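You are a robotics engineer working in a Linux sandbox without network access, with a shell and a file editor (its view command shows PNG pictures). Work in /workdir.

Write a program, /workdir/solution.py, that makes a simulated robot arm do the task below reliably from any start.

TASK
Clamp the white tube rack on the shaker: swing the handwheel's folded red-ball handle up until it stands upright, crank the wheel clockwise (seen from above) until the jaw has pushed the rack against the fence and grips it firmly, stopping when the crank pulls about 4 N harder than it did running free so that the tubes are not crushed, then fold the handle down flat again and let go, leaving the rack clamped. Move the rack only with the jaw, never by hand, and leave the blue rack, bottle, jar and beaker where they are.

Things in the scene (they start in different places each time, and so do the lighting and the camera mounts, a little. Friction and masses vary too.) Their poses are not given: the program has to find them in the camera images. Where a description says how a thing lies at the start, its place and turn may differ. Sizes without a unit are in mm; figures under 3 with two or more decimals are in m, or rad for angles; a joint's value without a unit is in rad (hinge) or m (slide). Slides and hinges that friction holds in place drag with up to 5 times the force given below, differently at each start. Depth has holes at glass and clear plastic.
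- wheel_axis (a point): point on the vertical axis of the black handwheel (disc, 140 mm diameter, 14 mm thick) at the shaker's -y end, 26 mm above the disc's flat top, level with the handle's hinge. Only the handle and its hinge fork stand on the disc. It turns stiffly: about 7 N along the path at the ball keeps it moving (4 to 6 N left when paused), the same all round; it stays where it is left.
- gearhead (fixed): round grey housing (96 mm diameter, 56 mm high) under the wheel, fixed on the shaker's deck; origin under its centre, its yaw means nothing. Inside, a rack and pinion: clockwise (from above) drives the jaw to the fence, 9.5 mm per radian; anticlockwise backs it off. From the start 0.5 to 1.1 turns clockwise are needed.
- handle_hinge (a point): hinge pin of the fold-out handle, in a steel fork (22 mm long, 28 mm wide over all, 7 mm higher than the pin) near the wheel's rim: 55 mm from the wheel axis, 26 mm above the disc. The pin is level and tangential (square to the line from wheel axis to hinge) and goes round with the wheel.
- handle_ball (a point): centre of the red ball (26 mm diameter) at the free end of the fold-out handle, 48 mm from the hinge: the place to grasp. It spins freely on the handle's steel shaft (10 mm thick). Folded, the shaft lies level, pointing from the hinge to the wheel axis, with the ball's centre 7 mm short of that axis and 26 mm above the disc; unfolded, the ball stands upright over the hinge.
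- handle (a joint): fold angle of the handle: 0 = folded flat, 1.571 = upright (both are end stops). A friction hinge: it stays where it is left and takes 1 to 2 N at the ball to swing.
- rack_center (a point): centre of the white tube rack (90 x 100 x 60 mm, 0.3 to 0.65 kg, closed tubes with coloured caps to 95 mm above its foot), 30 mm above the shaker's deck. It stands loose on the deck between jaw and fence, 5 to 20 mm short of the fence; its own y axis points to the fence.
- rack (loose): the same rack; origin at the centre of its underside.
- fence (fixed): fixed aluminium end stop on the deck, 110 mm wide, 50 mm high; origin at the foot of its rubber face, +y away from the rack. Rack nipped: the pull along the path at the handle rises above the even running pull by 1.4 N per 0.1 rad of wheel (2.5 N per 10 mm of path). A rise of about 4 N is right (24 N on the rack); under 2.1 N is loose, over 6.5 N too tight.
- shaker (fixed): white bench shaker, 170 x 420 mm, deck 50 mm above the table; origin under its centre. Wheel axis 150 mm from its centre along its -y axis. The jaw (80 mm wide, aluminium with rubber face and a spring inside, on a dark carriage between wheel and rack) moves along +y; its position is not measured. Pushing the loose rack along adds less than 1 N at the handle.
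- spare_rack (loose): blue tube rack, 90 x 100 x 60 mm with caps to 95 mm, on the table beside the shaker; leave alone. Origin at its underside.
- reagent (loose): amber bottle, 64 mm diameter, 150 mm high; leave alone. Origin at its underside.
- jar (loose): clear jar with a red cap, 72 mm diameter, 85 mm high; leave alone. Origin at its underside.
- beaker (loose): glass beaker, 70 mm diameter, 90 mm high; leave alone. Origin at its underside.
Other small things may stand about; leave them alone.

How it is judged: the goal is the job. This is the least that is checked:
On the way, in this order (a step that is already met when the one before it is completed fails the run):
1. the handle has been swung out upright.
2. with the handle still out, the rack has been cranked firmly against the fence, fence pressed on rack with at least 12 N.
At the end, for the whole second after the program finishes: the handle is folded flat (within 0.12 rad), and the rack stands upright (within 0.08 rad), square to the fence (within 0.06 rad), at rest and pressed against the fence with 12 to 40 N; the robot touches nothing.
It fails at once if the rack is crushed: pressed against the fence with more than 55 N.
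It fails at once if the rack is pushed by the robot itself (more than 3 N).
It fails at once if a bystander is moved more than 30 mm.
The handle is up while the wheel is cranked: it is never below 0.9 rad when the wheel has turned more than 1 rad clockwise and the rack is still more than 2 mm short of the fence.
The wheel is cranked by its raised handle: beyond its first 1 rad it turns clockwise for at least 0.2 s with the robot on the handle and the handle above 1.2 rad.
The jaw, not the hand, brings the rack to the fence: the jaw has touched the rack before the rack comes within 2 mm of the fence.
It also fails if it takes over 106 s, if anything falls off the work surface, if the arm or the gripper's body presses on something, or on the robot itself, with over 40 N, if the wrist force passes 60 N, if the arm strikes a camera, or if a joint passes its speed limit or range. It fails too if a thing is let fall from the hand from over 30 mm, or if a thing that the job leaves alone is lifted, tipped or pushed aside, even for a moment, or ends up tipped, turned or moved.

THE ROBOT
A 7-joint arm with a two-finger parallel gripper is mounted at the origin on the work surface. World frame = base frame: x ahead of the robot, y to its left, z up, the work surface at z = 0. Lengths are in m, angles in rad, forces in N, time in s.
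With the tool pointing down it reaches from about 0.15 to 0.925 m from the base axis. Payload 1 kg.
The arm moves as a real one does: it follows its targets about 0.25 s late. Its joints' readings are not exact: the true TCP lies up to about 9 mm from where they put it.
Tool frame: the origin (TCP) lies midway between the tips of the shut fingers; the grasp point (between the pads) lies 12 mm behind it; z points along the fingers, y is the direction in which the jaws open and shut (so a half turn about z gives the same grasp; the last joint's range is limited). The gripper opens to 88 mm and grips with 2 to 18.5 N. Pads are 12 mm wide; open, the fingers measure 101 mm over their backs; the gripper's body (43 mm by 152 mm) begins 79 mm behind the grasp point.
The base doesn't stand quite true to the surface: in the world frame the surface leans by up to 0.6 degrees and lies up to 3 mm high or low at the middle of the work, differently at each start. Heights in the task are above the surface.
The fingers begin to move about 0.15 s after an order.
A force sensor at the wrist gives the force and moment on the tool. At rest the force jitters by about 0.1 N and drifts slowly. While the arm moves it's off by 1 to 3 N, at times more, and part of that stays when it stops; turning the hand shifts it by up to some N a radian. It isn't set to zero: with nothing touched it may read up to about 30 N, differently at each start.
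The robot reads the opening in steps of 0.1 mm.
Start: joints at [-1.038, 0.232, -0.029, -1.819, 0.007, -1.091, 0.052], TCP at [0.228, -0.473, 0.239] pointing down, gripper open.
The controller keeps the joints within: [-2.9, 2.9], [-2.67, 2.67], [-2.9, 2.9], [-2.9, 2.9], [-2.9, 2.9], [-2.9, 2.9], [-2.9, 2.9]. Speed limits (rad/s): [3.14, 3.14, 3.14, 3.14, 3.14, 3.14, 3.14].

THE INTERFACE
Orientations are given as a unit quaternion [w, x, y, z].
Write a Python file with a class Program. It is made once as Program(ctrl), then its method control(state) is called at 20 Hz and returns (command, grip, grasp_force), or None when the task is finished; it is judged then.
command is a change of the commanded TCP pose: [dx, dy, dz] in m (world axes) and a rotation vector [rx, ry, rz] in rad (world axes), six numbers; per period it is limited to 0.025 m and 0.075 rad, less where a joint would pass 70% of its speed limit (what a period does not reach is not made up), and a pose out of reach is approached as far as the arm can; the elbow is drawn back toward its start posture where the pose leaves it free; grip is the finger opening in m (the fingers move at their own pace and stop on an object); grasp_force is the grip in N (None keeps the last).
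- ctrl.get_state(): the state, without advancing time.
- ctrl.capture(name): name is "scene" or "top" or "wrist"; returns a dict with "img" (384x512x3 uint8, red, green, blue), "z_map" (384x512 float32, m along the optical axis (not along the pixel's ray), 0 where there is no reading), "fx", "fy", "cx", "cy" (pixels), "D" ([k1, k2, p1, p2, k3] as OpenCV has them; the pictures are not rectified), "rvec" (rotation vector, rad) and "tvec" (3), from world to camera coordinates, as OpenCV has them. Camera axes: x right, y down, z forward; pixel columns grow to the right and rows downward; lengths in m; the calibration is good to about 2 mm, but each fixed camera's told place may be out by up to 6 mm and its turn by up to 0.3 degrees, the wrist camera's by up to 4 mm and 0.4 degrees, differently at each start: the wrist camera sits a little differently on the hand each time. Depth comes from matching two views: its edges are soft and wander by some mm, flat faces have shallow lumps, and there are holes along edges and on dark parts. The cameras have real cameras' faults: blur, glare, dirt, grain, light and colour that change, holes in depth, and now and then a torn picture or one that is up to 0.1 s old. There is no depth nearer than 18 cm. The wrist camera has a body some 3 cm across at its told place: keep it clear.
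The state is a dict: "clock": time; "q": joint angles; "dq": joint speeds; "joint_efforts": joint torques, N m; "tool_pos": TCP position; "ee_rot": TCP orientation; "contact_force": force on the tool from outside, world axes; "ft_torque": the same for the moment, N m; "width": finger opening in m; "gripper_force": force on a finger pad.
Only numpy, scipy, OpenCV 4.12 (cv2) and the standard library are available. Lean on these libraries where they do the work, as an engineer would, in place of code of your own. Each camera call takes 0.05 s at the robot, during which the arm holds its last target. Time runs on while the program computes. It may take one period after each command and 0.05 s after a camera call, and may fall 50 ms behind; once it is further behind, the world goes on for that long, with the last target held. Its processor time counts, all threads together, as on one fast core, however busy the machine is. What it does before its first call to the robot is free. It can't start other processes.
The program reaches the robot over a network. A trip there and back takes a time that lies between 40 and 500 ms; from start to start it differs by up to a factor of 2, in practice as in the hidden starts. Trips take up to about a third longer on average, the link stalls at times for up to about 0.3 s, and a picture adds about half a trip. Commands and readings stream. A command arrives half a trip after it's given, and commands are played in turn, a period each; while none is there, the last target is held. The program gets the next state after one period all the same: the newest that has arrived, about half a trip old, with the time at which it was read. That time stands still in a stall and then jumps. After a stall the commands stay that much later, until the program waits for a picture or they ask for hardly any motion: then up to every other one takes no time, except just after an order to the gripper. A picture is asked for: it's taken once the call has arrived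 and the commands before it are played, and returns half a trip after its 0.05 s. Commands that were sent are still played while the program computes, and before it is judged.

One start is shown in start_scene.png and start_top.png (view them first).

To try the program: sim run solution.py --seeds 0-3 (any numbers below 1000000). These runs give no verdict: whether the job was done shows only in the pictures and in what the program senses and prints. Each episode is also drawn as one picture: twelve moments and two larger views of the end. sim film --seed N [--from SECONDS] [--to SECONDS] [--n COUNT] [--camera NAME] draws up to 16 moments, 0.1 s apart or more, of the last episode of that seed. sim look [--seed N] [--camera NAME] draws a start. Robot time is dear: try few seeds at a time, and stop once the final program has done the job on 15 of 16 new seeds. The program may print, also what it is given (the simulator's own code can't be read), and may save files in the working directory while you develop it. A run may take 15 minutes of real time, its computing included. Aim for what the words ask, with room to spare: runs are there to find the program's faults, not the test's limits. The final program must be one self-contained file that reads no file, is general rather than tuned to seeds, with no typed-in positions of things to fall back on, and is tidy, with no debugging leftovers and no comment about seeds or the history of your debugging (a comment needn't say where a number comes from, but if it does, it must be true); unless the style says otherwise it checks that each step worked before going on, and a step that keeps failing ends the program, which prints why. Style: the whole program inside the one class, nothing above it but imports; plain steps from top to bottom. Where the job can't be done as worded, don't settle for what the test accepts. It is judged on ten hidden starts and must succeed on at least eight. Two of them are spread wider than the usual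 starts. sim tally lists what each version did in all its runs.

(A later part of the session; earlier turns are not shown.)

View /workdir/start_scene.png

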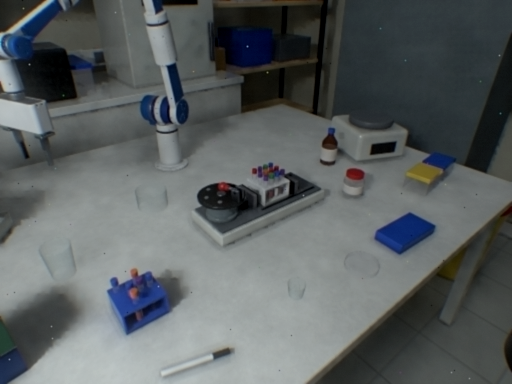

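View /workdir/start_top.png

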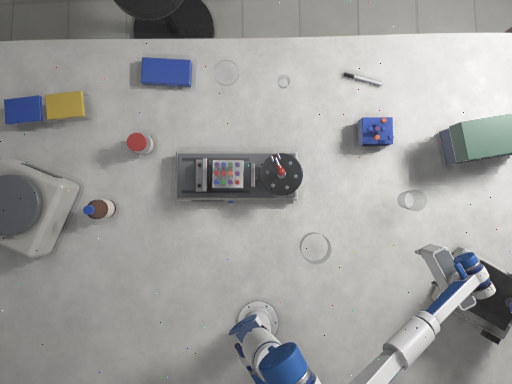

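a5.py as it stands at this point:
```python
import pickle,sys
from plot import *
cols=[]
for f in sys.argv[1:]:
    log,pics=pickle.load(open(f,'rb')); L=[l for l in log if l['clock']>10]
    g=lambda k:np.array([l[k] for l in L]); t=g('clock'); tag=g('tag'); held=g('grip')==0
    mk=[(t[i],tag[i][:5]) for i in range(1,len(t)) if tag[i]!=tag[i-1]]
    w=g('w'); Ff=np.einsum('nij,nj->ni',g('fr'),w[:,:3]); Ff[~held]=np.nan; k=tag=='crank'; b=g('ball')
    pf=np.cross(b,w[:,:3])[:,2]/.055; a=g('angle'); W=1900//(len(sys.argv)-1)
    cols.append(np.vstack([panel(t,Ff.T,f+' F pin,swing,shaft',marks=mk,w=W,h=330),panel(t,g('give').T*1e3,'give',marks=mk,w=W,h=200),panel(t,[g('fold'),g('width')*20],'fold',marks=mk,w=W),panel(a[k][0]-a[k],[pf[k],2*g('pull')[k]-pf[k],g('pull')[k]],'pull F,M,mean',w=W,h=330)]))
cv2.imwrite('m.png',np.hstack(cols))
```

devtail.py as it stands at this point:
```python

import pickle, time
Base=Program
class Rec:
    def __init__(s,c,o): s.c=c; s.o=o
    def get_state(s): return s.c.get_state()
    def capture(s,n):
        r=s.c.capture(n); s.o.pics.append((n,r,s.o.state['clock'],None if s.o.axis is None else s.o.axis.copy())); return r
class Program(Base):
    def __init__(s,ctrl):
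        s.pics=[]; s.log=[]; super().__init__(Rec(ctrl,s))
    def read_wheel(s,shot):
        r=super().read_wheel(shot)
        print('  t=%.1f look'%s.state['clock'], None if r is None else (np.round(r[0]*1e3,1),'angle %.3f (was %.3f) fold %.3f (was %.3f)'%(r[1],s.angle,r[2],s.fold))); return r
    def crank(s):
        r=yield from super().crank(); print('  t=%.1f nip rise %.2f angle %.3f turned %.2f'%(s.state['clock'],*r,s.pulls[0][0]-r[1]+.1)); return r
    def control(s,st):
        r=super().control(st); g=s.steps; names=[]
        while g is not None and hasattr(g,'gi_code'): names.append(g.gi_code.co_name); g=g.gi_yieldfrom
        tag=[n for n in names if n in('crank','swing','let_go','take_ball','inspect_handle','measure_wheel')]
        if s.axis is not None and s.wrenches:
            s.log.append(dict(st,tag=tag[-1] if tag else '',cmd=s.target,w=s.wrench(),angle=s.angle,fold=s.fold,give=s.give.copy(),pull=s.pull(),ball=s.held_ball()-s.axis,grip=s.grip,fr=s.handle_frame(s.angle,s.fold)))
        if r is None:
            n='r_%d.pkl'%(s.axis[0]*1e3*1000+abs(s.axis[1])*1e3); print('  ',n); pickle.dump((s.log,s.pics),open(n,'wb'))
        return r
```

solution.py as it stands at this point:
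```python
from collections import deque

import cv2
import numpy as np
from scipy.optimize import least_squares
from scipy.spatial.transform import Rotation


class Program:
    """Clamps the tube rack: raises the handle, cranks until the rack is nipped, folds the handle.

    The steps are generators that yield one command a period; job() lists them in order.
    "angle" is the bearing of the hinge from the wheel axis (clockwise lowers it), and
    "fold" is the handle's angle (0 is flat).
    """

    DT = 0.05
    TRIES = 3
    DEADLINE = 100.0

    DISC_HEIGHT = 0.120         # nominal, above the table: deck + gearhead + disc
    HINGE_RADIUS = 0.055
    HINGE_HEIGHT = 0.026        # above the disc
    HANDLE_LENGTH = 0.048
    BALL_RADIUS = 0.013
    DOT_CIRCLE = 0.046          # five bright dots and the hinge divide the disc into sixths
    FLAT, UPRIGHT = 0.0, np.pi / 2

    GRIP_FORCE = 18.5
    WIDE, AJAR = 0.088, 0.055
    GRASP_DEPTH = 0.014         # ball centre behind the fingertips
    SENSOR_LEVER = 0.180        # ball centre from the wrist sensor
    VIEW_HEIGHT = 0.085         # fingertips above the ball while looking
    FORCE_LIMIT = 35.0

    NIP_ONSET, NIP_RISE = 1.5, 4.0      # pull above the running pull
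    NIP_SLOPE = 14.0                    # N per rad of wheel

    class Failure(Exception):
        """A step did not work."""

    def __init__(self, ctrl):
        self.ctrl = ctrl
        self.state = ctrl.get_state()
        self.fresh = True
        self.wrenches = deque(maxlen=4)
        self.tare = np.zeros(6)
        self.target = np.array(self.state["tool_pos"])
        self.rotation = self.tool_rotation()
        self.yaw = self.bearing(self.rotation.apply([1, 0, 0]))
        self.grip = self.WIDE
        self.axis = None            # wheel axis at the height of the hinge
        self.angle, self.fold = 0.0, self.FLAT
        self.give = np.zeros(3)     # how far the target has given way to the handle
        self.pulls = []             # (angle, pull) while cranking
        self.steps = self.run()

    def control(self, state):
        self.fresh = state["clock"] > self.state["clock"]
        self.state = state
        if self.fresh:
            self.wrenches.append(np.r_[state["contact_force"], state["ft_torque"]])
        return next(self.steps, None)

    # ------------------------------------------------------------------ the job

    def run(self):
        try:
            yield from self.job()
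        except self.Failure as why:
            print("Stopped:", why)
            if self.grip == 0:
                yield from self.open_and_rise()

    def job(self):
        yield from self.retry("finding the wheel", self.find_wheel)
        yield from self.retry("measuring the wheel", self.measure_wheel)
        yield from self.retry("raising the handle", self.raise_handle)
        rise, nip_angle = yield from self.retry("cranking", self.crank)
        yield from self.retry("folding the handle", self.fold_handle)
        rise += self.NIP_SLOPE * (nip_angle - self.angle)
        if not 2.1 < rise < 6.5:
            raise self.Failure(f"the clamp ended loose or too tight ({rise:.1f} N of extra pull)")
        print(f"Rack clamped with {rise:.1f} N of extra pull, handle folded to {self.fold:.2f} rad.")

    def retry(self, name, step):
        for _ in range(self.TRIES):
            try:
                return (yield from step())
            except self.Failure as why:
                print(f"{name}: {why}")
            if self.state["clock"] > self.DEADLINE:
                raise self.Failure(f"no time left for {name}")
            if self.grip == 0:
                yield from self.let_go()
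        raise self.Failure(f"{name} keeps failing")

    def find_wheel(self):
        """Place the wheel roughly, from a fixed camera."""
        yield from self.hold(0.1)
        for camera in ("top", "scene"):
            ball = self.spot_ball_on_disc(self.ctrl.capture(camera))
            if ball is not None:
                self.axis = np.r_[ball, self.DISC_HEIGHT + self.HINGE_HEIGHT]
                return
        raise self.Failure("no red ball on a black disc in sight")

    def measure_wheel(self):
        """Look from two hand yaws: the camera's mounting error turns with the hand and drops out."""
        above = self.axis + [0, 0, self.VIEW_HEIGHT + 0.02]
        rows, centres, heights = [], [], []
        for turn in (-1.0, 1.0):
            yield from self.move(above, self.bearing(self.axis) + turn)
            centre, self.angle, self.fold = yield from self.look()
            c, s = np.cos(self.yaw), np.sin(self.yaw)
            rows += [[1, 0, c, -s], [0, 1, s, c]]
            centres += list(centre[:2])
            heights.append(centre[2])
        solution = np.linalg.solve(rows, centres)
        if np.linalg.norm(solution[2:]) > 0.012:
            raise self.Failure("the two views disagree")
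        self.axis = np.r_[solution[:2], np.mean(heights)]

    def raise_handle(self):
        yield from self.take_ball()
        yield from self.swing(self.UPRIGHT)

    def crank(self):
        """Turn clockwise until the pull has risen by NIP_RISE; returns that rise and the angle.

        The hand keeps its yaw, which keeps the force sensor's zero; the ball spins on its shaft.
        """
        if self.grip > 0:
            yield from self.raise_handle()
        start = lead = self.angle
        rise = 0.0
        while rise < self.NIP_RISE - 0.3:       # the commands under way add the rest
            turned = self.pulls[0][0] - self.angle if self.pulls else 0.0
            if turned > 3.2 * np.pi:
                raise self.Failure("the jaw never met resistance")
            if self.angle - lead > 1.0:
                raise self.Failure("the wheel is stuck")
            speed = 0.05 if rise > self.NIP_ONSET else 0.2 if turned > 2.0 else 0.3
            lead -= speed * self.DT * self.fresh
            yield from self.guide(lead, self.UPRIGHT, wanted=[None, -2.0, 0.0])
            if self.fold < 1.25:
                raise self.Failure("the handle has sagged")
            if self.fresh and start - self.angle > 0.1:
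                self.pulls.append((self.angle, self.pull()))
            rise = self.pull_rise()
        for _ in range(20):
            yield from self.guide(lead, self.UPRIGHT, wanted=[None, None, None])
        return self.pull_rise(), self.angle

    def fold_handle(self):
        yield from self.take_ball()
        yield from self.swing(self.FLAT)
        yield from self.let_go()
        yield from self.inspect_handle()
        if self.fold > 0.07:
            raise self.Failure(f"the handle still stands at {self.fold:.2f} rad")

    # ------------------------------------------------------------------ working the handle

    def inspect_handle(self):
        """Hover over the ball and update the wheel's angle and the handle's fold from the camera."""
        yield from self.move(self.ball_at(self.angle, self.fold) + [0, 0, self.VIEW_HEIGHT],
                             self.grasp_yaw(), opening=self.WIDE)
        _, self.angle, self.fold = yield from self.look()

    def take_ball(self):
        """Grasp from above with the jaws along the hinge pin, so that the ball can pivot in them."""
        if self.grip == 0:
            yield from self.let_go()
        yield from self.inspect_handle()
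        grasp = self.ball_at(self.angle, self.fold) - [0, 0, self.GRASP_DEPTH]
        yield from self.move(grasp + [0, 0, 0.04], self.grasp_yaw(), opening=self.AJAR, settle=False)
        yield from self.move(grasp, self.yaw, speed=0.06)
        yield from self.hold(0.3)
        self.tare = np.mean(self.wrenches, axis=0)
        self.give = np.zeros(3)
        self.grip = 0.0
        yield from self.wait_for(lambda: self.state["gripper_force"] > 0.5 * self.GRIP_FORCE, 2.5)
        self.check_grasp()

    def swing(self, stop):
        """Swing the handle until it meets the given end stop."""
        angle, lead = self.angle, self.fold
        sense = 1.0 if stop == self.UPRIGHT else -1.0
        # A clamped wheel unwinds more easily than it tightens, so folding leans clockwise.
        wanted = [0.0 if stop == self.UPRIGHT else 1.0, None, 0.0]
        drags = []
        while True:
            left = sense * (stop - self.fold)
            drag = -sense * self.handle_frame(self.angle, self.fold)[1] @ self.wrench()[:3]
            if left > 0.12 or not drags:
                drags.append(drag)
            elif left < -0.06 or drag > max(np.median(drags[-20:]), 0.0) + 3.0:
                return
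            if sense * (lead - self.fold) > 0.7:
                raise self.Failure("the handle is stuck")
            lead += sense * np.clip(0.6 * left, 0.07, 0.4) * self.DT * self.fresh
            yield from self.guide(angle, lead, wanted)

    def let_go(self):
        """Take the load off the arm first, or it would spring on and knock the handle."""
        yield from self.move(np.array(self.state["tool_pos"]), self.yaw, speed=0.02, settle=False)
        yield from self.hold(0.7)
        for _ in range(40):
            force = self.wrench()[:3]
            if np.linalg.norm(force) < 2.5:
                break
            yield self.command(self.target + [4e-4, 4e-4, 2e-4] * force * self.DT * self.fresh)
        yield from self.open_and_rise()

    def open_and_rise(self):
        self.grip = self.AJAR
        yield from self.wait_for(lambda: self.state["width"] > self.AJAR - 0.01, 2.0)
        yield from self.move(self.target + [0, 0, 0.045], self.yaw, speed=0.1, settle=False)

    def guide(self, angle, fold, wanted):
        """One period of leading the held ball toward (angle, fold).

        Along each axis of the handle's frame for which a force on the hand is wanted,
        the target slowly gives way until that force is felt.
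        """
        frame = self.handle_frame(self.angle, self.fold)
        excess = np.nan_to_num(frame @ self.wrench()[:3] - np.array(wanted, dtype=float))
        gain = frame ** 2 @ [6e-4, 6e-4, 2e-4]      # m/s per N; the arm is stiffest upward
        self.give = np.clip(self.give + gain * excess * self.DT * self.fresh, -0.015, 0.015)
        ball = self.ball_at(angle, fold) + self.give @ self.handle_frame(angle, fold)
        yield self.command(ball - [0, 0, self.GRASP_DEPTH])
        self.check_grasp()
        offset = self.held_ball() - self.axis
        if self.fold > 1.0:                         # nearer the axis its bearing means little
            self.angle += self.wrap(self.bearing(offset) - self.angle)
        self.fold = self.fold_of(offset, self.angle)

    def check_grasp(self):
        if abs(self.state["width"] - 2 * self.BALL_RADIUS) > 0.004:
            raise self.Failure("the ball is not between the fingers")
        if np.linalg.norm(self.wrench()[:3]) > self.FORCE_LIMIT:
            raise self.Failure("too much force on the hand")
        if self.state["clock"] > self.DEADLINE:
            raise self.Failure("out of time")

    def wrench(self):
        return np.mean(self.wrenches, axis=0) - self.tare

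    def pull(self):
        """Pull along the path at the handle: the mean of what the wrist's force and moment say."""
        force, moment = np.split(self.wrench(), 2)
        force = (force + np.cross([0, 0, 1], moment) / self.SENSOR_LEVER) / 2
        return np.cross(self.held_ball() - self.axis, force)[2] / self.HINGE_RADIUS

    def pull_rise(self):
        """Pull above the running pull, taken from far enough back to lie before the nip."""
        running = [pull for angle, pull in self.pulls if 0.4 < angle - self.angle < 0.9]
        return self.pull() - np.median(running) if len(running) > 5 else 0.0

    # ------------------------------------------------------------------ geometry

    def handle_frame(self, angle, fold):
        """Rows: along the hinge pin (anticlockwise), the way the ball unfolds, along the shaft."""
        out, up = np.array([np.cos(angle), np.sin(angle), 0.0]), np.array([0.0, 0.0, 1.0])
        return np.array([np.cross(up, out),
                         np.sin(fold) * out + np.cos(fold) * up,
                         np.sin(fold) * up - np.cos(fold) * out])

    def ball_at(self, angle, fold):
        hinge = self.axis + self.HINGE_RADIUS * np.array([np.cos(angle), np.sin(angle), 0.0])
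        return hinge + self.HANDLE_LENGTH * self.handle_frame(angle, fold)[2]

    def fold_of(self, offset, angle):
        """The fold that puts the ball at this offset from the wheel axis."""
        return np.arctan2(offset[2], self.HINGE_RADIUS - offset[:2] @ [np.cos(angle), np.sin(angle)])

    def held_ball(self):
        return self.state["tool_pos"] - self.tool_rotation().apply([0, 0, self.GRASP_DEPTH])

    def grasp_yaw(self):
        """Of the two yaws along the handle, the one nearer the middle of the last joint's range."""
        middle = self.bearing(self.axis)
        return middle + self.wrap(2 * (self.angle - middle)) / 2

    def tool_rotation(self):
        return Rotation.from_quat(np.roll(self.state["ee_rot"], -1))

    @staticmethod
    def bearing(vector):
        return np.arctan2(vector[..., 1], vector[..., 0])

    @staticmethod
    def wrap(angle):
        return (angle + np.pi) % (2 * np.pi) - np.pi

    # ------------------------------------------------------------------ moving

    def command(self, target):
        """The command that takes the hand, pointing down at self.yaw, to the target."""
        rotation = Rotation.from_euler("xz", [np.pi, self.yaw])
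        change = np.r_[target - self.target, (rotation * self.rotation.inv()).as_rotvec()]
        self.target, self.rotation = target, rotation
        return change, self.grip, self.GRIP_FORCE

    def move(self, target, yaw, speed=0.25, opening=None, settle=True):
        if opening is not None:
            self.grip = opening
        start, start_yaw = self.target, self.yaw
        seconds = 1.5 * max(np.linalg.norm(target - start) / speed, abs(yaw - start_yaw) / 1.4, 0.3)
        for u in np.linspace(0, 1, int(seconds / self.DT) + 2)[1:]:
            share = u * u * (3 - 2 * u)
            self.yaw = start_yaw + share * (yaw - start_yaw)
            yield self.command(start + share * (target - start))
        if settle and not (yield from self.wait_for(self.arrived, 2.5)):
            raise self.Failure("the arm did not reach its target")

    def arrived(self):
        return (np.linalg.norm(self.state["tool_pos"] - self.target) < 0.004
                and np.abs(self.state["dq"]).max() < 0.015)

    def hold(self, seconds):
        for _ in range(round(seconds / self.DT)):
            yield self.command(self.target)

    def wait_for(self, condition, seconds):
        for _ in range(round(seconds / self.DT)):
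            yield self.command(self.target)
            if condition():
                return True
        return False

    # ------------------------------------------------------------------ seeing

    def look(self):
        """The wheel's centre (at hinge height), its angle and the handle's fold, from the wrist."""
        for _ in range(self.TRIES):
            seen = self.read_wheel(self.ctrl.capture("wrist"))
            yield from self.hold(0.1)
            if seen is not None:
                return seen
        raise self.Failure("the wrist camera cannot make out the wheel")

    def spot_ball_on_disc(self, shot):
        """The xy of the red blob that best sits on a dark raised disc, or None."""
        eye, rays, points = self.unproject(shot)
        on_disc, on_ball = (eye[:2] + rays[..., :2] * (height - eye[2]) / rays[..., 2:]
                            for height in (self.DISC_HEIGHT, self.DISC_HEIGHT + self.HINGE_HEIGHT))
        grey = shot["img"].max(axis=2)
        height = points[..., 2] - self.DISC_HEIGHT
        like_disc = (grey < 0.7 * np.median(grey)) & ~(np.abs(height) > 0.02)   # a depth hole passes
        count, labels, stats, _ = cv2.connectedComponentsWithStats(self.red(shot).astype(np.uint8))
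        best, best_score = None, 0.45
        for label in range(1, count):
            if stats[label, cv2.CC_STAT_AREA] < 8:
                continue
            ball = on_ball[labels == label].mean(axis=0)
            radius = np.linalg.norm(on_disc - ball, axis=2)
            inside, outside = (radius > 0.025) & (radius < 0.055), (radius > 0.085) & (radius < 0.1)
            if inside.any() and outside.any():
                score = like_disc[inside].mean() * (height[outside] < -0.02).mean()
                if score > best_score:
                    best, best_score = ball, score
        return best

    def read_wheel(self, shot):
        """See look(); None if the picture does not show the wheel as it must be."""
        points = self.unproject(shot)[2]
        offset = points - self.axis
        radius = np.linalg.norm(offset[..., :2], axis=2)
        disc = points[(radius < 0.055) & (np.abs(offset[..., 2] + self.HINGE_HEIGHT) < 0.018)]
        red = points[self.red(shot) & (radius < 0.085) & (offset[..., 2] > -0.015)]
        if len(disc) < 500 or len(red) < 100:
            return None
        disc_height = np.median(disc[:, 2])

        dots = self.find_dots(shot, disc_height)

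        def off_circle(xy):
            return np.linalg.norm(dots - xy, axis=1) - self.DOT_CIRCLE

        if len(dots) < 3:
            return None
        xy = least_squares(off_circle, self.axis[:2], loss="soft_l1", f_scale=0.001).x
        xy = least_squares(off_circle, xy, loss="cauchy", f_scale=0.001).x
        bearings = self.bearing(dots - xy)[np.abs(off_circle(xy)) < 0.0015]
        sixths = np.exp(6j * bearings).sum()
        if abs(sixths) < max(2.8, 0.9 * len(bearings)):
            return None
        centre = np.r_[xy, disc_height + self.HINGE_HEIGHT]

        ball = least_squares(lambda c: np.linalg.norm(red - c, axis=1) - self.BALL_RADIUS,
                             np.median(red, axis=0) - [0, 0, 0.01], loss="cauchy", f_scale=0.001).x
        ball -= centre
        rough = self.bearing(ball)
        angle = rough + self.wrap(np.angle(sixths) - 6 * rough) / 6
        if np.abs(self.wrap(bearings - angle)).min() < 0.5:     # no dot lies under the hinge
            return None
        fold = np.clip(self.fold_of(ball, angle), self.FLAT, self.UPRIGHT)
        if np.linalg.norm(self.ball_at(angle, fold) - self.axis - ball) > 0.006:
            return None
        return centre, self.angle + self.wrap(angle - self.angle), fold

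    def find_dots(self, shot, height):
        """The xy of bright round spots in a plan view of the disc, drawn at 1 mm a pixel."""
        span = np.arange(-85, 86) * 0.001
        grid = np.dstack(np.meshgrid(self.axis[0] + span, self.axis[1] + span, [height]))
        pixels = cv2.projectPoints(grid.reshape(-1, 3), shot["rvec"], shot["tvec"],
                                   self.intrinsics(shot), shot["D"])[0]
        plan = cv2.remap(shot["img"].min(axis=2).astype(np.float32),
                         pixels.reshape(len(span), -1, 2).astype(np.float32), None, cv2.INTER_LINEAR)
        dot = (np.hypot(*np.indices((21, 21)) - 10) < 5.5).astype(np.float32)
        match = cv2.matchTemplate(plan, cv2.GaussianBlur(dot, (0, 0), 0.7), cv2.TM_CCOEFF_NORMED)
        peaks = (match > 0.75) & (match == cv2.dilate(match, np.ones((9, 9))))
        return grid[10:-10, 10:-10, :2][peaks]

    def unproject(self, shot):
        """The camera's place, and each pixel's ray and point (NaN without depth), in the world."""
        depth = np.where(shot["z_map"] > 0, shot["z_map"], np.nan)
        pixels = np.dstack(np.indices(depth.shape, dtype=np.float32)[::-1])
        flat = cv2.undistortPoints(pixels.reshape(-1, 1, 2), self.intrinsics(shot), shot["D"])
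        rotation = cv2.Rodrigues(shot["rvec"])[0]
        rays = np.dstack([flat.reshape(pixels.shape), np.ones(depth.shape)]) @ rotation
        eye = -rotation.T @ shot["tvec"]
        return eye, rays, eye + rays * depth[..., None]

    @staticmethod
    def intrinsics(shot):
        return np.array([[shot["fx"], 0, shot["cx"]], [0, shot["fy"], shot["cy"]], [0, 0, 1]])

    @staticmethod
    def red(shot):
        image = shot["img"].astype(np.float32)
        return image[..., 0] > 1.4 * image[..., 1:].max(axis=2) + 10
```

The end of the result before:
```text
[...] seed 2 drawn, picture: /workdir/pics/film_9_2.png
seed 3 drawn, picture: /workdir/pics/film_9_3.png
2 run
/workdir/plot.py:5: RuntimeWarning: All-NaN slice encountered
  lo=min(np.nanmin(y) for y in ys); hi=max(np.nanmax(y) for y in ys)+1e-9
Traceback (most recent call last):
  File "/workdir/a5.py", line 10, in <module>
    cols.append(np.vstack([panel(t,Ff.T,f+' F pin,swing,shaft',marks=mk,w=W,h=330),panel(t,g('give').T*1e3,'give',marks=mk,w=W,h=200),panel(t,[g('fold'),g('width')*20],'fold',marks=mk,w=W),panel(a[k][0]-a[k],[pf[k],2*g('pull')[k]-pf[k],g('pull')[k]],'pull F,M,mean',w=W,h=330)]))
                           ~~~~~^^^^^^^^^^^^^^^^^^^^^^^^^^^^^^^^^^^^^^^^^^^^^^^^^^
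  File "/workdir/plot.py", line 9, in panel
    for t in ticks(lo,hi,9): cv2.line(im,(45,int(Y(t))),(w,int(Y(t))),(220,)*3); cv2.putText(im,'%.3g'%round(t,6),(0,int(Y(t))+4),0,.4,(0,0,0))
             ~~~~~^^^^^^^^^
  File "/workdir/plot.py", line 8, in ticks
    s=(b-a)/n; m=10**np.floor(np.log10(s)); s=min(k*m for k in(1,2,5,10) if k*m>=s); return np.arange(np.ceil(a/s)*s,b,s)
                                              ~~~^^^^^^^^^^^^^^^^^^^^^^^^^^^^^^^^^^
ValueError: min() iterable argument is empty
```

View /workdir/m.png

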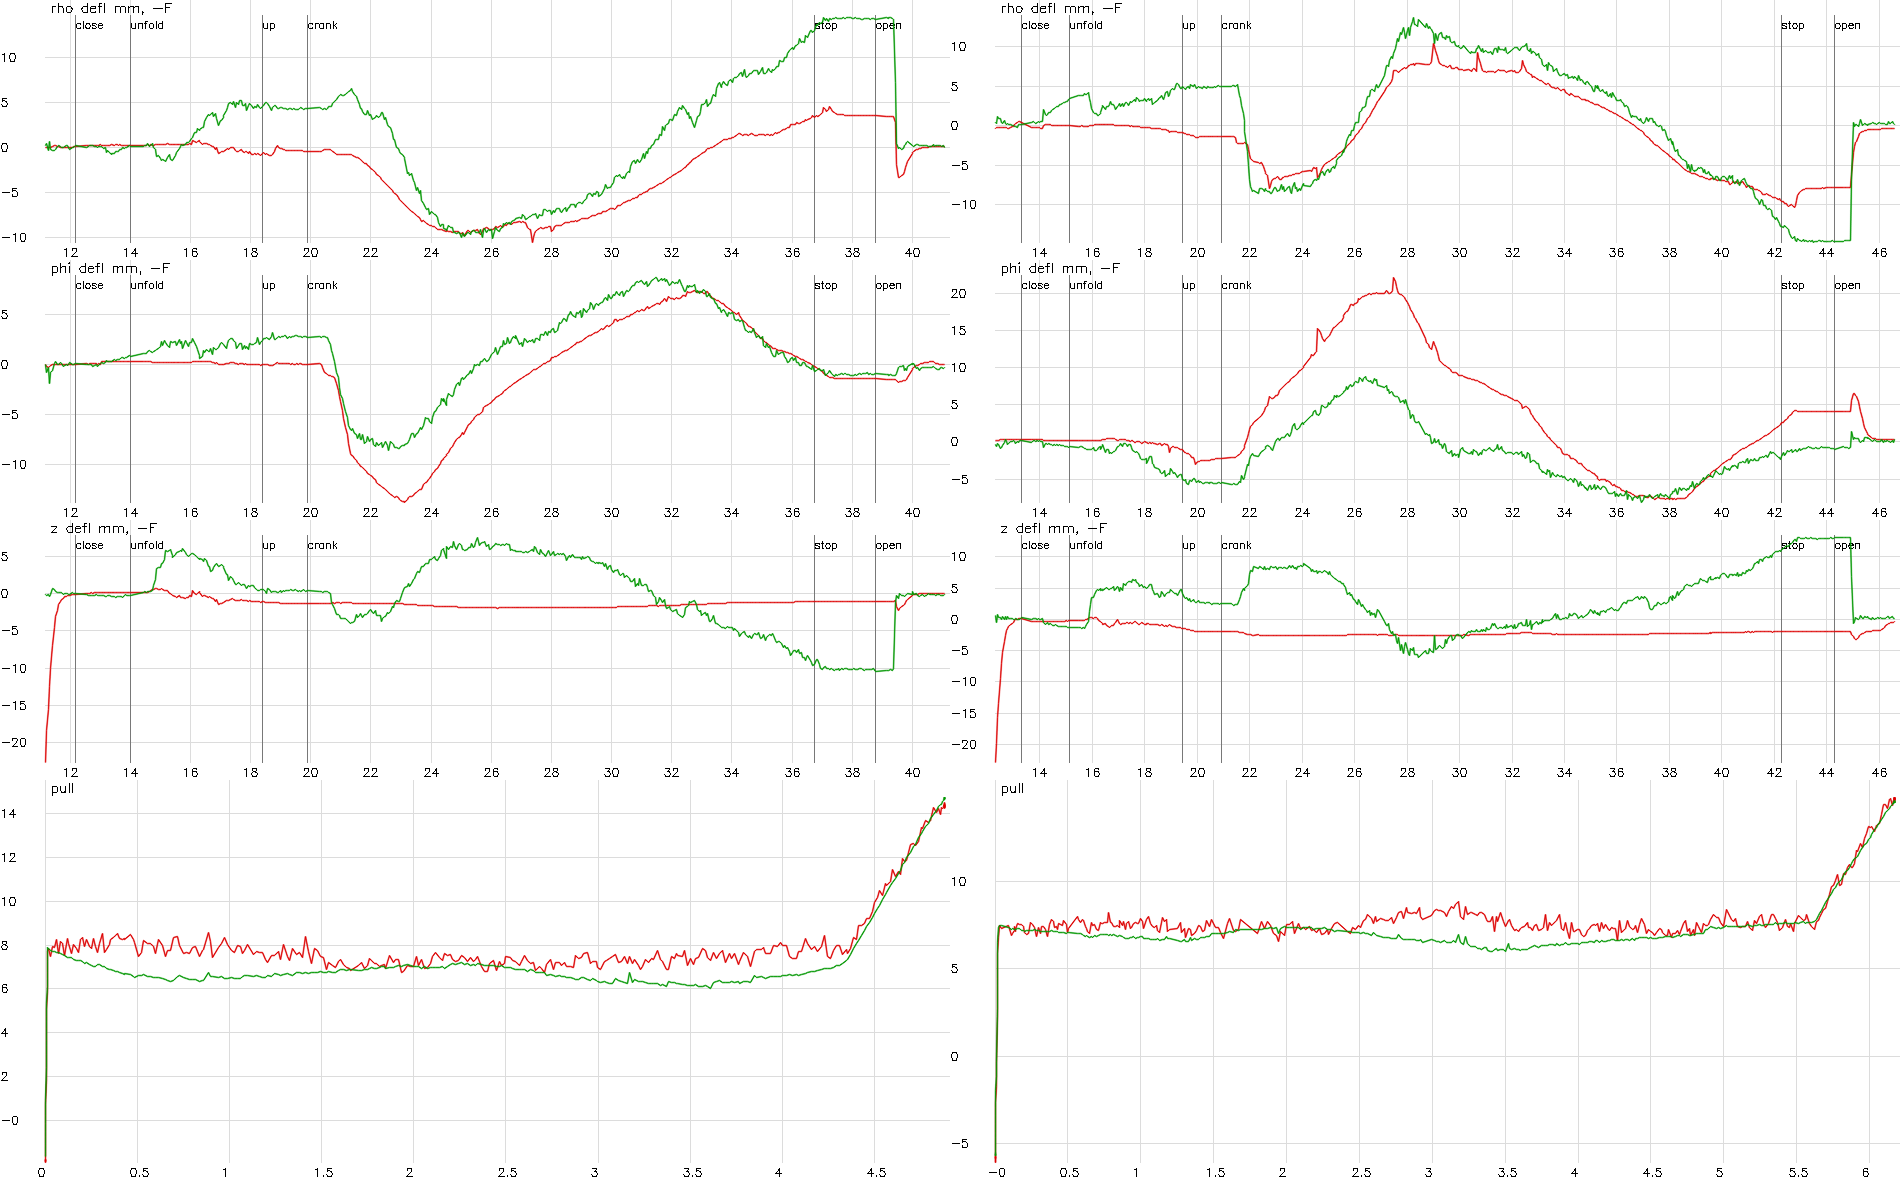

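```bash
cd /workdir; python3 -c "
import pickle,numpy as np
np.set_printoptions(precision=3,suppress=True,linewidth=170)
log,p=pickle.load(open('r_622974.pkl','rb'))
for l in log[50:270:5]: print('%.2f'%l['clock'],(l['cmd']-l['tool_pos'])*1e3,l['dq'],l['q'])
"
```

```text
3.12 [65.332 67.656  0.873] [ 0.336  0.14   0.092  0.188 -0.047 -0.057  0.428] [-0.474  0.206  0.173 -1.826 -0.041 -1.111  0.82 ]
3.38 [54.124 55.751  0.434] [ 0.297  0.161  0.057  0.223 -0.045 -0.067  0.356] [-0.389  0.246  0.193 -1.771 -0.054 -1.127  0.925]
3.63 [42.514 43.516  0.025] [ 0.254  0.167  0.024  0.237 -0.04  -0.077  0.272] [-0.32   0.287  0.203 -1.714 -0.065 -1.145  1.004]
3.88 [27.901 29.487  0.011] [ 0.198  0.14  -0.002  0.202 -0.027 -0.065  0.189] [-0.265  0.326  0.205 -1.66  -0.073 -1.163  1.06 ]
4.11 [11.511 11.416 -0.294] [ 0.141  0.093 -0.03   0.141 -0.009 -0.046  0.106] [-0.225  0.353  0.204 -1.62  -0.076 -1.176  1.095]
4.37 [ 2.004  2.526 -0.609] [ 0.072  0.03  -0.058  0.049  0.017 -0.014  0.014] [-0.198  0.369  0.192 -1.595 -0.076 -1.183  1.11 ]
4.62 [ 0.258  0.884 -0.76 ] [ 0.048  0.008 -0.057  0.014  0.023 -0.001 -0.016] [-0.183  0.373  0.176 -1.589 -0.071 -1.185  1.11 ]
4.88 [-0.021  0.557 -0.759] [ 0.039  0.006 -0.055  0.007  0.022  0.001 -0.018] [-0.172  0.375  0.162 -1.586 -0.065 -1.185  1.105]
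5.11 [-0.076  0.447 -0.741] [ 0.037  0.006 -0.052  0.006  0.019  0.002 -0.017] [-0.163  0.376  0.15  -1.584 -0.061 -1.185  1.101]
5.37 [-0.081  0.403 -0.734] [ 0.031  0.003 -0.045  0.009  0.018  0.001 -0.014] [-0.154  0.378  0.138 -1.582 -0.056 -1.185  1.097]
5.63 [-0.07   0.397 -0.724] [ 0.029  0.006 -0.039  0.008  0.016  0.002 -0.013] [-0.145  0.379  0.127 -1.58  -0.052 -1.185  1.093]
5.87 [-0.068  0.4   -0.733] [ 0.027  0.005 -0.038  0.006  0.014  0.004 -0.012] [-0.139  0.38   0.118 -1.579 -0.049 -1.185  1.09 ]
6.12 [-0.067  0.39  -0.737] [ 0.022  0.006 -0.032  0.006  0.012  0.001 -0.01 ] [-0.132  0.381  0.11  -1.578 -0.045 -1.185  1.087]
6.38 [-0.063  0.398 -0.726] [ 0.022  0.003 -0.032  0.004  0.013 -0.001 -0.01 ] [-0.126  0.382  0.102 -1.576 -0.042 -1.185  1.085]
6.62 [-0.066  0.402 -0.731] [ 0.021  0.004 -0.027  0.006  0.01   0.001 -0.011] [-0.121  0.382  0.094 -1.575 -0.039 -1.185  1.082]
6.86 [-0.071  0.394 -0.73 ] [ 0.019  0.002 -0.024  0.004  0.012  0.001 -0.009] [-0.117  0.383  0.088 -1.574 -0.037 -1.185  1.08 ]
7.12 [-0.074  0.399 -0.721] [ 0.017  0.003 -0.021  0.002  0.011  0.002 -0.007] [-0.112  0.384  0.082 -1.573 -0.035 -1.185  1.078]
7.37 [-0.124  0.4   -0.728] [ 0.014  0.    -0.017  0.002  0.007 -0.003 -0.007] [-0.108  0.385  0.077 -1.573 -0.033 -1.185  1.076]
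7.62 [-0.124  0.405 -0.727] [ 0.014  0.004 -0.018  0.003  0.008  0.    -0.005] [-0.104  0.385  0.072 -1.572 -0.031 -1.185  1.075]
7.88 [-0.131  0.411 -0.723] [ 0.01   0.001 -0.015  0.002  0.007  0.001 -0.005] [-0.101  0.386  0.068 -1.571 -0.029 -1.185  1.073]
8.53 [-0.142  0.398 -0.729] [ 0.002  0.    -0.001 -0.     0.001 -0.     0.   ] [-0.096  0.387  0.06  -1.57  -0.026 -1.185  1.071]
8.79 [-0.138  0.4   -0.725] [ 0.004  0.001 -0.006 -0.002  0.002  0.    -0.015] [-0.095  0.387  0.059 -1.57  -0.026 -1.185  1.07 ]
9.04 [-0.22   0.789 -0.737] [-0.03  -0.     0.041  0.    -0.018  0.001 -0.324] [-0.096  0.387  0.06  -1.57  -0.027 -1.185  1.034]
9.29 [-1.148  0.568 -0.252] [-0.091 -0.013  0.121 -0.021 -0.045 -0.    -0.75 ] [-0.112  0.386  0.082 -1.571 -0.035 -1.185  0.899]
9.55 [-1.049  0.58  -0.131] [-0.126 -0.018  0.168 -0.027 -0.064  0.001 -1.082] [-0.14   0.382  0.12  -1.577 -0.049 -1.185  0.66 ]
9.79 [-1.017  0.604 -0.099] [-0.138 -0.018  0.183 -0.027 -0.066  0.001 -1.241] [-0.173  0.377  0.163 -1.584 -0.065 -1.185  0.374]
10.04 [-1.058  0.697 -0.124] [-0.116 -0.012  0.151 -0.022 -0.054 -0.    -1.129] [-0.201  0.374  0.2   -1.59  -0.079 -1.185  0.11 ]
10.29 [-1.201  0.616 -0.106] [-0.11  -0.011  0.146 -0.023 -0.054 -0.    -1.229] [-0.23   0.371  0.239 -1.596 -0.092 -1.185 -0.192]
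10.55 [-1.37   0.647 -0.122] [-0.073 -0.006  0.096 -0.013 -0.03  -0.008 -1.046] [-0.255  0.369  0.271 -1.601 -0.103 -1.185 -0.49 ]
10.80 [-1.352  0.627 -0.13 ] [-0.02  -0.001  0.026 -0.005 -0.009 -0.001 -0.699] [-0.266  0.368  0.286 -1.603 -0.108 -1.186 -0.711]
11.03 [-1.235  0.22  -0.068] [ 0.035 -0.001 -0.045  0.     0.023 -0.    -0.27 ] [-0.265  0.368  0.285 -1.603 -0.107 -1.186 -0.824]
11.29 [0.242 0.539 0.251] [ 0.066 -0.    -0.09   0.013  0.031 -0.001 -0.063] [-0.25   0.368  0.264 -1.602 -0.1   -1.186 -0.86 ]
11.54 [ 0.064  0.392 -1.01 ] [ 0.065  0.001 -0.084  0.015  0.032 -0.    -0.032] [-0.233  0.368  0.243 -1.598 -0.092 -1.186 -0.871]
11.78 [ 0.045  0.377 -1.646] [ 0.055  0.011 -0.078  0.014  0.028  0.001 -0.023] [-0.219  0.368  0.223 -1.595 -0.085 -1.186 -0.877]
12.04 [-0.02   0.388 -0.901] [ 0.056  0.007 -0.069  0.012  0.024  0.001 -0.024] [-0.204  0.371  0.204 -1.592 -0.078 -1.185 -0.884]
12.30 [-0.089  0.395 -0.747] [ 0.048  0.007 -0.063  0.009  0.023  0.001 -0.021] [-0.191  0.373  0.187 -1.59  -0.072 -1.185 -0.889]
12.53 [-0.095  0.403 -0.72 ] [ 0.043  0.005 -0.057  0.009  0.022  0.    -0.018] [-0.181  0.374  0.173 -1.587 -0.067 -1.185 -0.894]
12.79 [-0.105  0.406 -0.729] [ 0.041  0.006 -0.052  0.007  0.021  0.002 -0.018] [-0.17   0.376  0.159 -1.585 -0.061 -1.185 -0.899]
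13.05 [-0.102  0.407 -0.719] [ 0.037  0.005 -0.048  0.006  0.016  0.001 -0.014] [-0.161  0.377  0.146 -1.583 -0.057 -1.185 -0.903]
13.30 [-0.101  0.402 -0.727] [ 0.033  0.006 -0.041  0.006  0.014 -0.    -0.015] [-0.152  0.378  0.135 -1.582 -0.052 -1.185 -0.906]
13.55 [-0.103  0.406 -0.731] [ 0.032  0.005 -0.046  0.008  0.015 -0.    -0.002] [-0.144  0.379  0.124 -1.58  -0.048 -1.185 -0.909]
13.78 [-0.103  0.397 -0.73 ] [ 0.076  0.009 -0.102  0.018  0.04  -0.001  0.353] [-0.132  0.381  0.108 -1.577 -0.042 -1.185 -0.869]
14.04 [-0.1    0.39  -0.685] [ 0.127  0.021 -0.171  0.026  0.068 -0.001  0.783] [-0.105  0.385  0.072 -1.572 -0.028 -1.185 -0.721]
14.29 [-0.146  0.363 -0.67 ] [ 0.158  0.03  -0.213  0.034  0.09  -0.001  1.09 ] [-0.069  0.391  0.023 -1.565 -0.009 -1.185 -0.484]
```

```bash
cd /workdir; rm r_*; python3 - <<'E'
s=open('solution.py').read()
s=s.replace('''        if settle and not (yield from self.wait_for(self.arrived, 2.5)):
            raise self.Failure("the arm did not reach its target")
''','''        if settle:
            if not (yield from self.wait_for(self.arrived, 2.5)):
                raise self.Failure("the arm did not reach its target")
            yield from self.hold(0.3)
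''')
s=s.replace('''np.abs(self.state["dq"]).max() < 0.015)''','''(self.tool_rotation() * self.rotation.inv()).magnitude() < 0.02)''')
open('solution.py','w').write(s)
E
cat solution.py devtail.py > dev.py; sim run dev.py --seeds 2-3; python3 a5.py r_*
```

View /workdir/m.png

```text
seed 2: ran (75.23 s, 0.51 s of it while the program computed)
  peaks (forces smoothed over 0.04 s; joint_speed as a share of its limit): {'wrist_N': 12.63, 'joint_speed': 0.42}
  printed:
      t=4.7 look (array([607.6, -60.9, 152.4]), 'angle 0.605 (was 0.000) fold 0.000 (was 0.000)')
      t=8.0 look (array([608.5, -65.7, 152.6]), 'angle 0.596 (was 0.605) fold 0.000 (was 0.000)')
      t=9.6 look (array([607.8, -65.4, 152.2]), 'angle 0.595 (was 0.596) fold 0.000 (was 0.000)')
      t=48.6 nip rise 3.78 angle -4.820 turned 5.41
      t=54.8 look (array([609.6, -65.1, 152.3]), 'angle -4.760 (was -4.820) fold 1.548 (was 1.597)')
      t=73.4 look (array([608.6, -59.9, 151.9]), 'angle -4.753 (was -4.710) fold 0.000 (was -0.036)')
    Rack clamped with 2.8 N of extra pull, handle folded to 0.00 rad.
       r_609628.pkl
seed 3: ran (68.19 s, 1.12 s of it while the program computed)
  peaks (forces smoothed over 0.04 s; joint_speed as a share of its limit): {'wrist_N': 12.64, 'joint_speed': 0.42}
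  printed:
      t=4.7 look (array([ 634.4, -210.3,  151.2]), 'angle 2.878 (was 0.000) fold 0.001 (was 0.000)')
      t=8.1 look (array([ 632.8, -211.1,  151.5]), 'angle 2.876 (was 2.878) fold 0.000 (was 0.001)')
      t=10.4 look (array([ 633.3, -210.5,  151.4]), 'angle 2.880 (was 2.876) fold 0.000 (was 0.000)')
      t=44.6 nip rise 3.91 angle -1.783 turned 4.67
      t=50.8 look (array([ 634.9, -209.9,  151.4]), 'angle -1.722 (was -1.783) fold 1.571 (was 1.590)')
      t=66.3 look (array([ 634.5, -210.1,  151.3]), 'angle -1.703 (was -1.767) fold 0.000 (was -0.025)')
    Rack clamped with 2.8 N of extra pull, handle folded to 0.00 rad.
       r_634070.pkl
seed 2 drawn, picture: /workdir/pics/film_11_2.png
seed 3 drawn, picture: /workdir/pics/film_11_3.png
2 run
```

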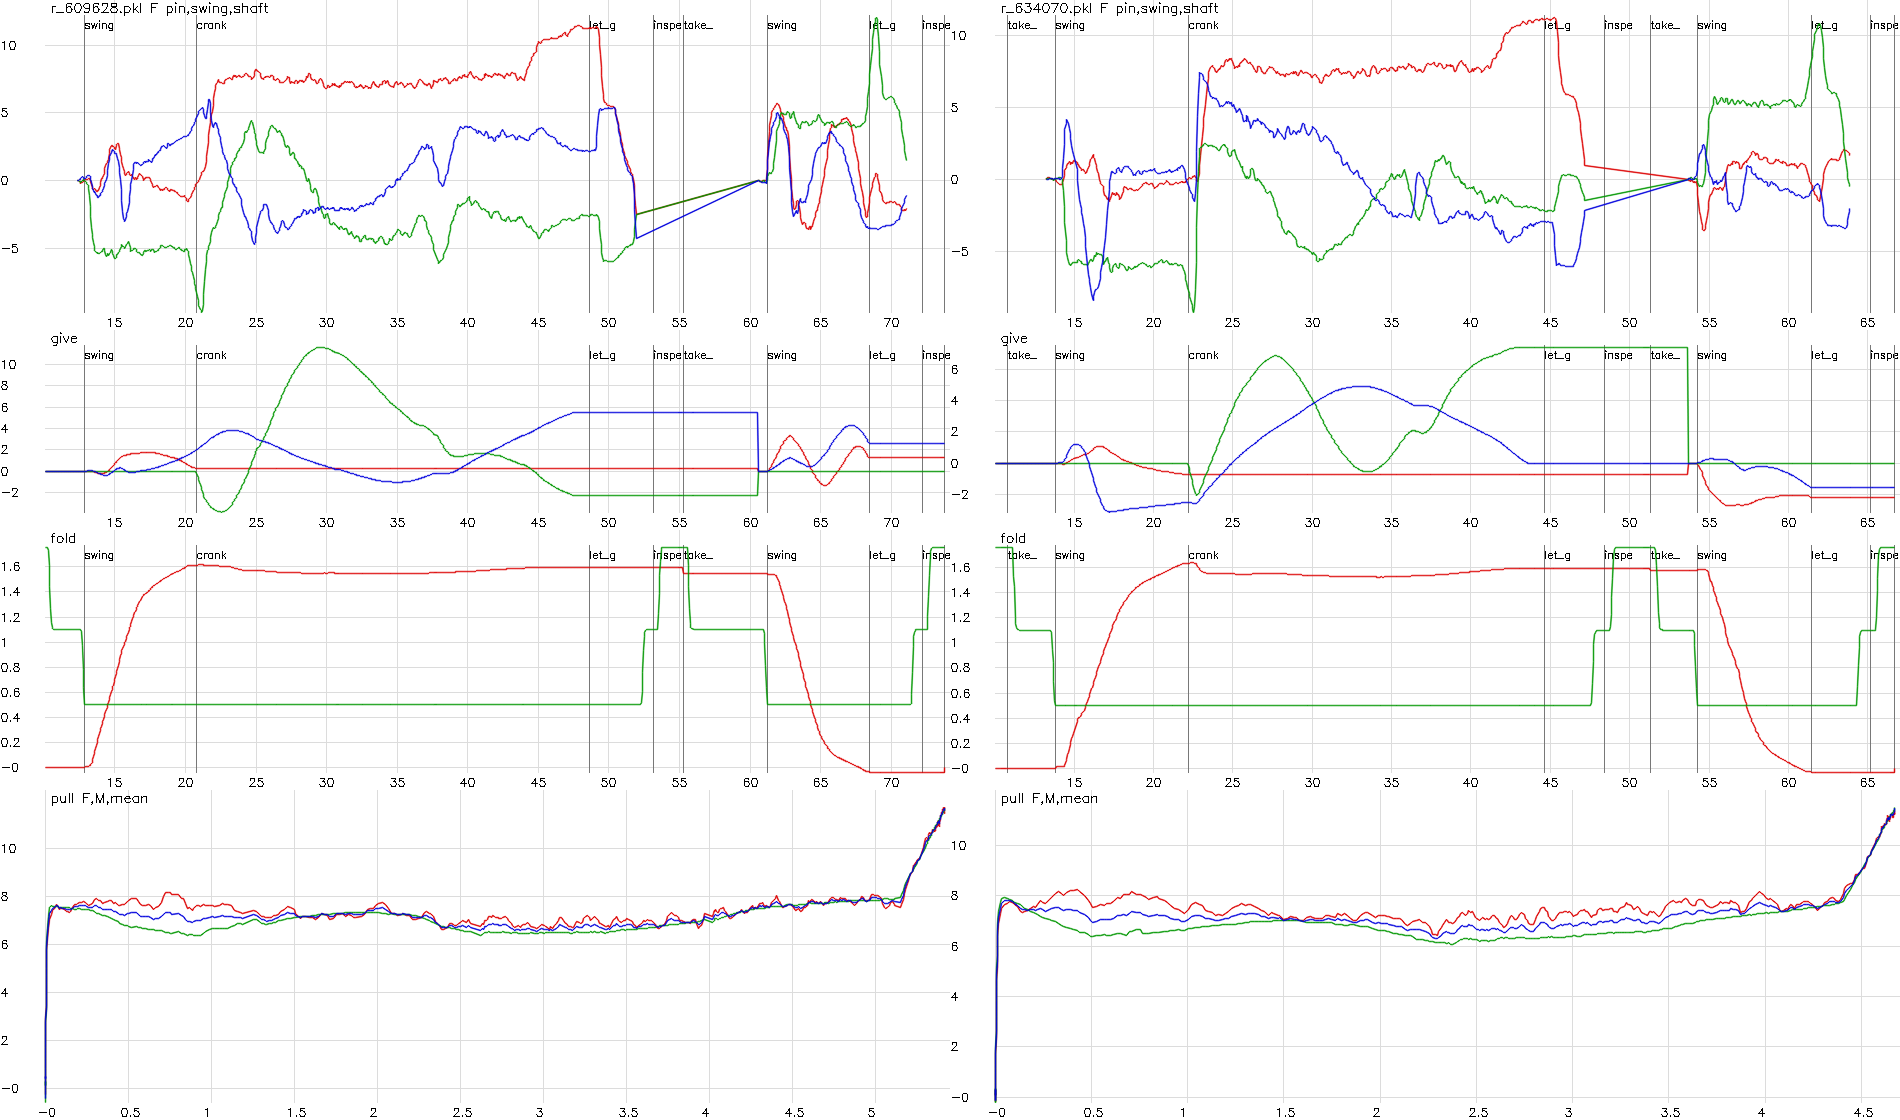

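```bash
cd /workdir; mkdir -p old; mv r_* old; python3 - <<'E'
s=open('solution.py').read()
a=s.index('''        for _ in range(40):
            force = self.wrench()[:3]'''); b=s.index('        yield from self.open_and_rise()\n\n    def open_and_rise')
s=s[:a]+s[b:]
s=s.replace('''speed=0.02, settle=False)
        yield from self.hold(0.7)''','''speed=0.02, settle=False)
        yield from self.hold(0.4)''')
s=s.replace("[6e-4, 6e-4, 2e-4] ","[4e-4, 4e-4, 2e-4] ").replace("else 1.0, None, 0.0]","else 2.5, None, 0.0]").replace("NIP_RISE - 0.3: ","NIP_RISE - 0.1: ")
open('solution.py','w').write(s)
d=open('devtail.py').read()
d=d.replace("+.1)); return r","""+.1))
        if 1:
            dots=s.find_dots(s.ctrl.capture('wrist'),s.axis[2]-.026); dots=dots[abs(np.linalg.norm(dots-s.axis[:2],axis=1)-.046)<.008]
            xy=least_squares(lambda c:np.linalg.norm(dots-c,axis=1)-.046,s.axis[:2]).x
            print('  loaded angle by dots %.3f'%(s.angle+s.wrap(np.angle(np.exp(6j*s.bearing(dots-xy)).sum())-6*s.angle)/6),len(dots))
        return r""")
open('devtail.py','w').write(d)
E
cat solution.py devtail.py > dev.py; sim run dev.py --seeds 4-6; python3 a5.py r_*
```

View /workdir/m.png

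```text
seed 4: ran (65.77 s, 0.96 s of it while the program computed)
  peaks (forces smoothed over 0.04 s; joint_speed as a share of its limit): {'wrist_N': 13.82, 'joint_speed': 0.44}
  printed:
      t=4.8 look (array([444.8,  -9.6, 149.8]), 'angle -1.031 (was 0.000) fold 0.000 (was 0.000)')
      t=8.2 look (array([444.1,  -9.6, 149.9]), 'angle -1.038 (was -1.031) fold 0.000 (was 0.000)')
      t=11.3 look (array([444.5,  -8.8, 149.8]), 'angle -1.032 (was -1.038) fold 0.000 (was 0.000)')
      t=45.1 nip rise 4.34 angle -5.606 turned 4.56
      loaded angle by dots -5.536 5
      t=50.0 look (array([443.6,  -9.8, 149.6]), 'angle -5.534 (was -5.606) fold 1.571 (was 1.559)')
      t=64.0 look (array([443.9,  -9.8, 149.7]), 'angle -5.528 (was -5.539) fold 0.000 (was -0.058)')
    Rack clamped with 3.2 N of extra pull, handle folded to 0.00 rad.
       r_444479.pkl
seed 5: ran (68.07 s, 0.53 s of it while the program computed)
  peaks (forces smoothed over 0.04 s; joint_speed as a share of its limit): {'wrist_N': 13.52, 'joint_speed': 0.42}
  printed:
      t=5.0 look (array([646. , -99.5, 148.2]), 'angle 2.013 (was 0.000) fold 0.000 (was 0.000)')
      t=8.3 look (array([647.8, -95.9, 148.2]), 'angle 2.011 (was 2.013) fold 0.000 (was 0.000)')
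      t=11.7 look (array([646. , -99.2, 147.7]), 'angle 2.011 (was 2.011) fold 0.000 (was 0.000)')
      t=45.9 nip rise 4.00 angle -2.529 turned 4.56
      loaded angle by dots -2.473 4
      t=51.4 look (array([648.6, -96.3, 148.6]), 'angle -2.480 (was -2.529) fold 1.571 (was 1.582)')
      t=66.2 look (array([648.1, -95.8, 148.2]), 'angle -2.484 (was -2.480) fold 0.000 (was -0.051)')
    Rack clamped with 3.4 N of extra pull, handle folded to 0.00 rad.
       r_645856.pkl
seed 6: ran (70.89 s, 0.86 s of it while the program computed)
  peaks (forces smoothed over 0.04 s; joint_speed as a share of its limit): {'wrist_N': 11.7, 'joint_speed': 0.42}
  printed:
      t=5.0 look (array([600.6, -67.2, 156.1]), 'angle 1.708 (was 0.000) fold 0.002 (was 0.000)')
      t=8.6 look (array([601.7, -69.1, 156.2]), 'angle 1.704 (was 1.708) fold 0.001 (was 0.002)')
      t=12.4 look (array([601.1, -66.8, 155.5]), 'angle 1.698 (was 1.704) fold 0.002 (was 0.001)')
      t=50.5 nip rise 4.12 angle -3.489 turned 5.20
      loaded angle by dots -3.444 5
      t=55.3 look (array([600.8, -67.8, 156. ]), 'angle -3.448 (was -3.489) fold 1.571 (was 1.600)')
      t=68.8 look (array([600.8, -67.8, 155.9]), 'angle -3.448 (was -3.452) fold 0.000 (was -0.021)')
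    Rack clamped with 3.6 N of extra pull, handle folded to 0.00 rad.
       r_601819.pkl
seed 4 drawn, picture: /workdir/pics/film_14_4.png
seed 5 drawn, picture: /workdir/pics/film_14_5.png
seed 6 drawn, picture: /workdir/pics/film_14_6.png
3 run
```

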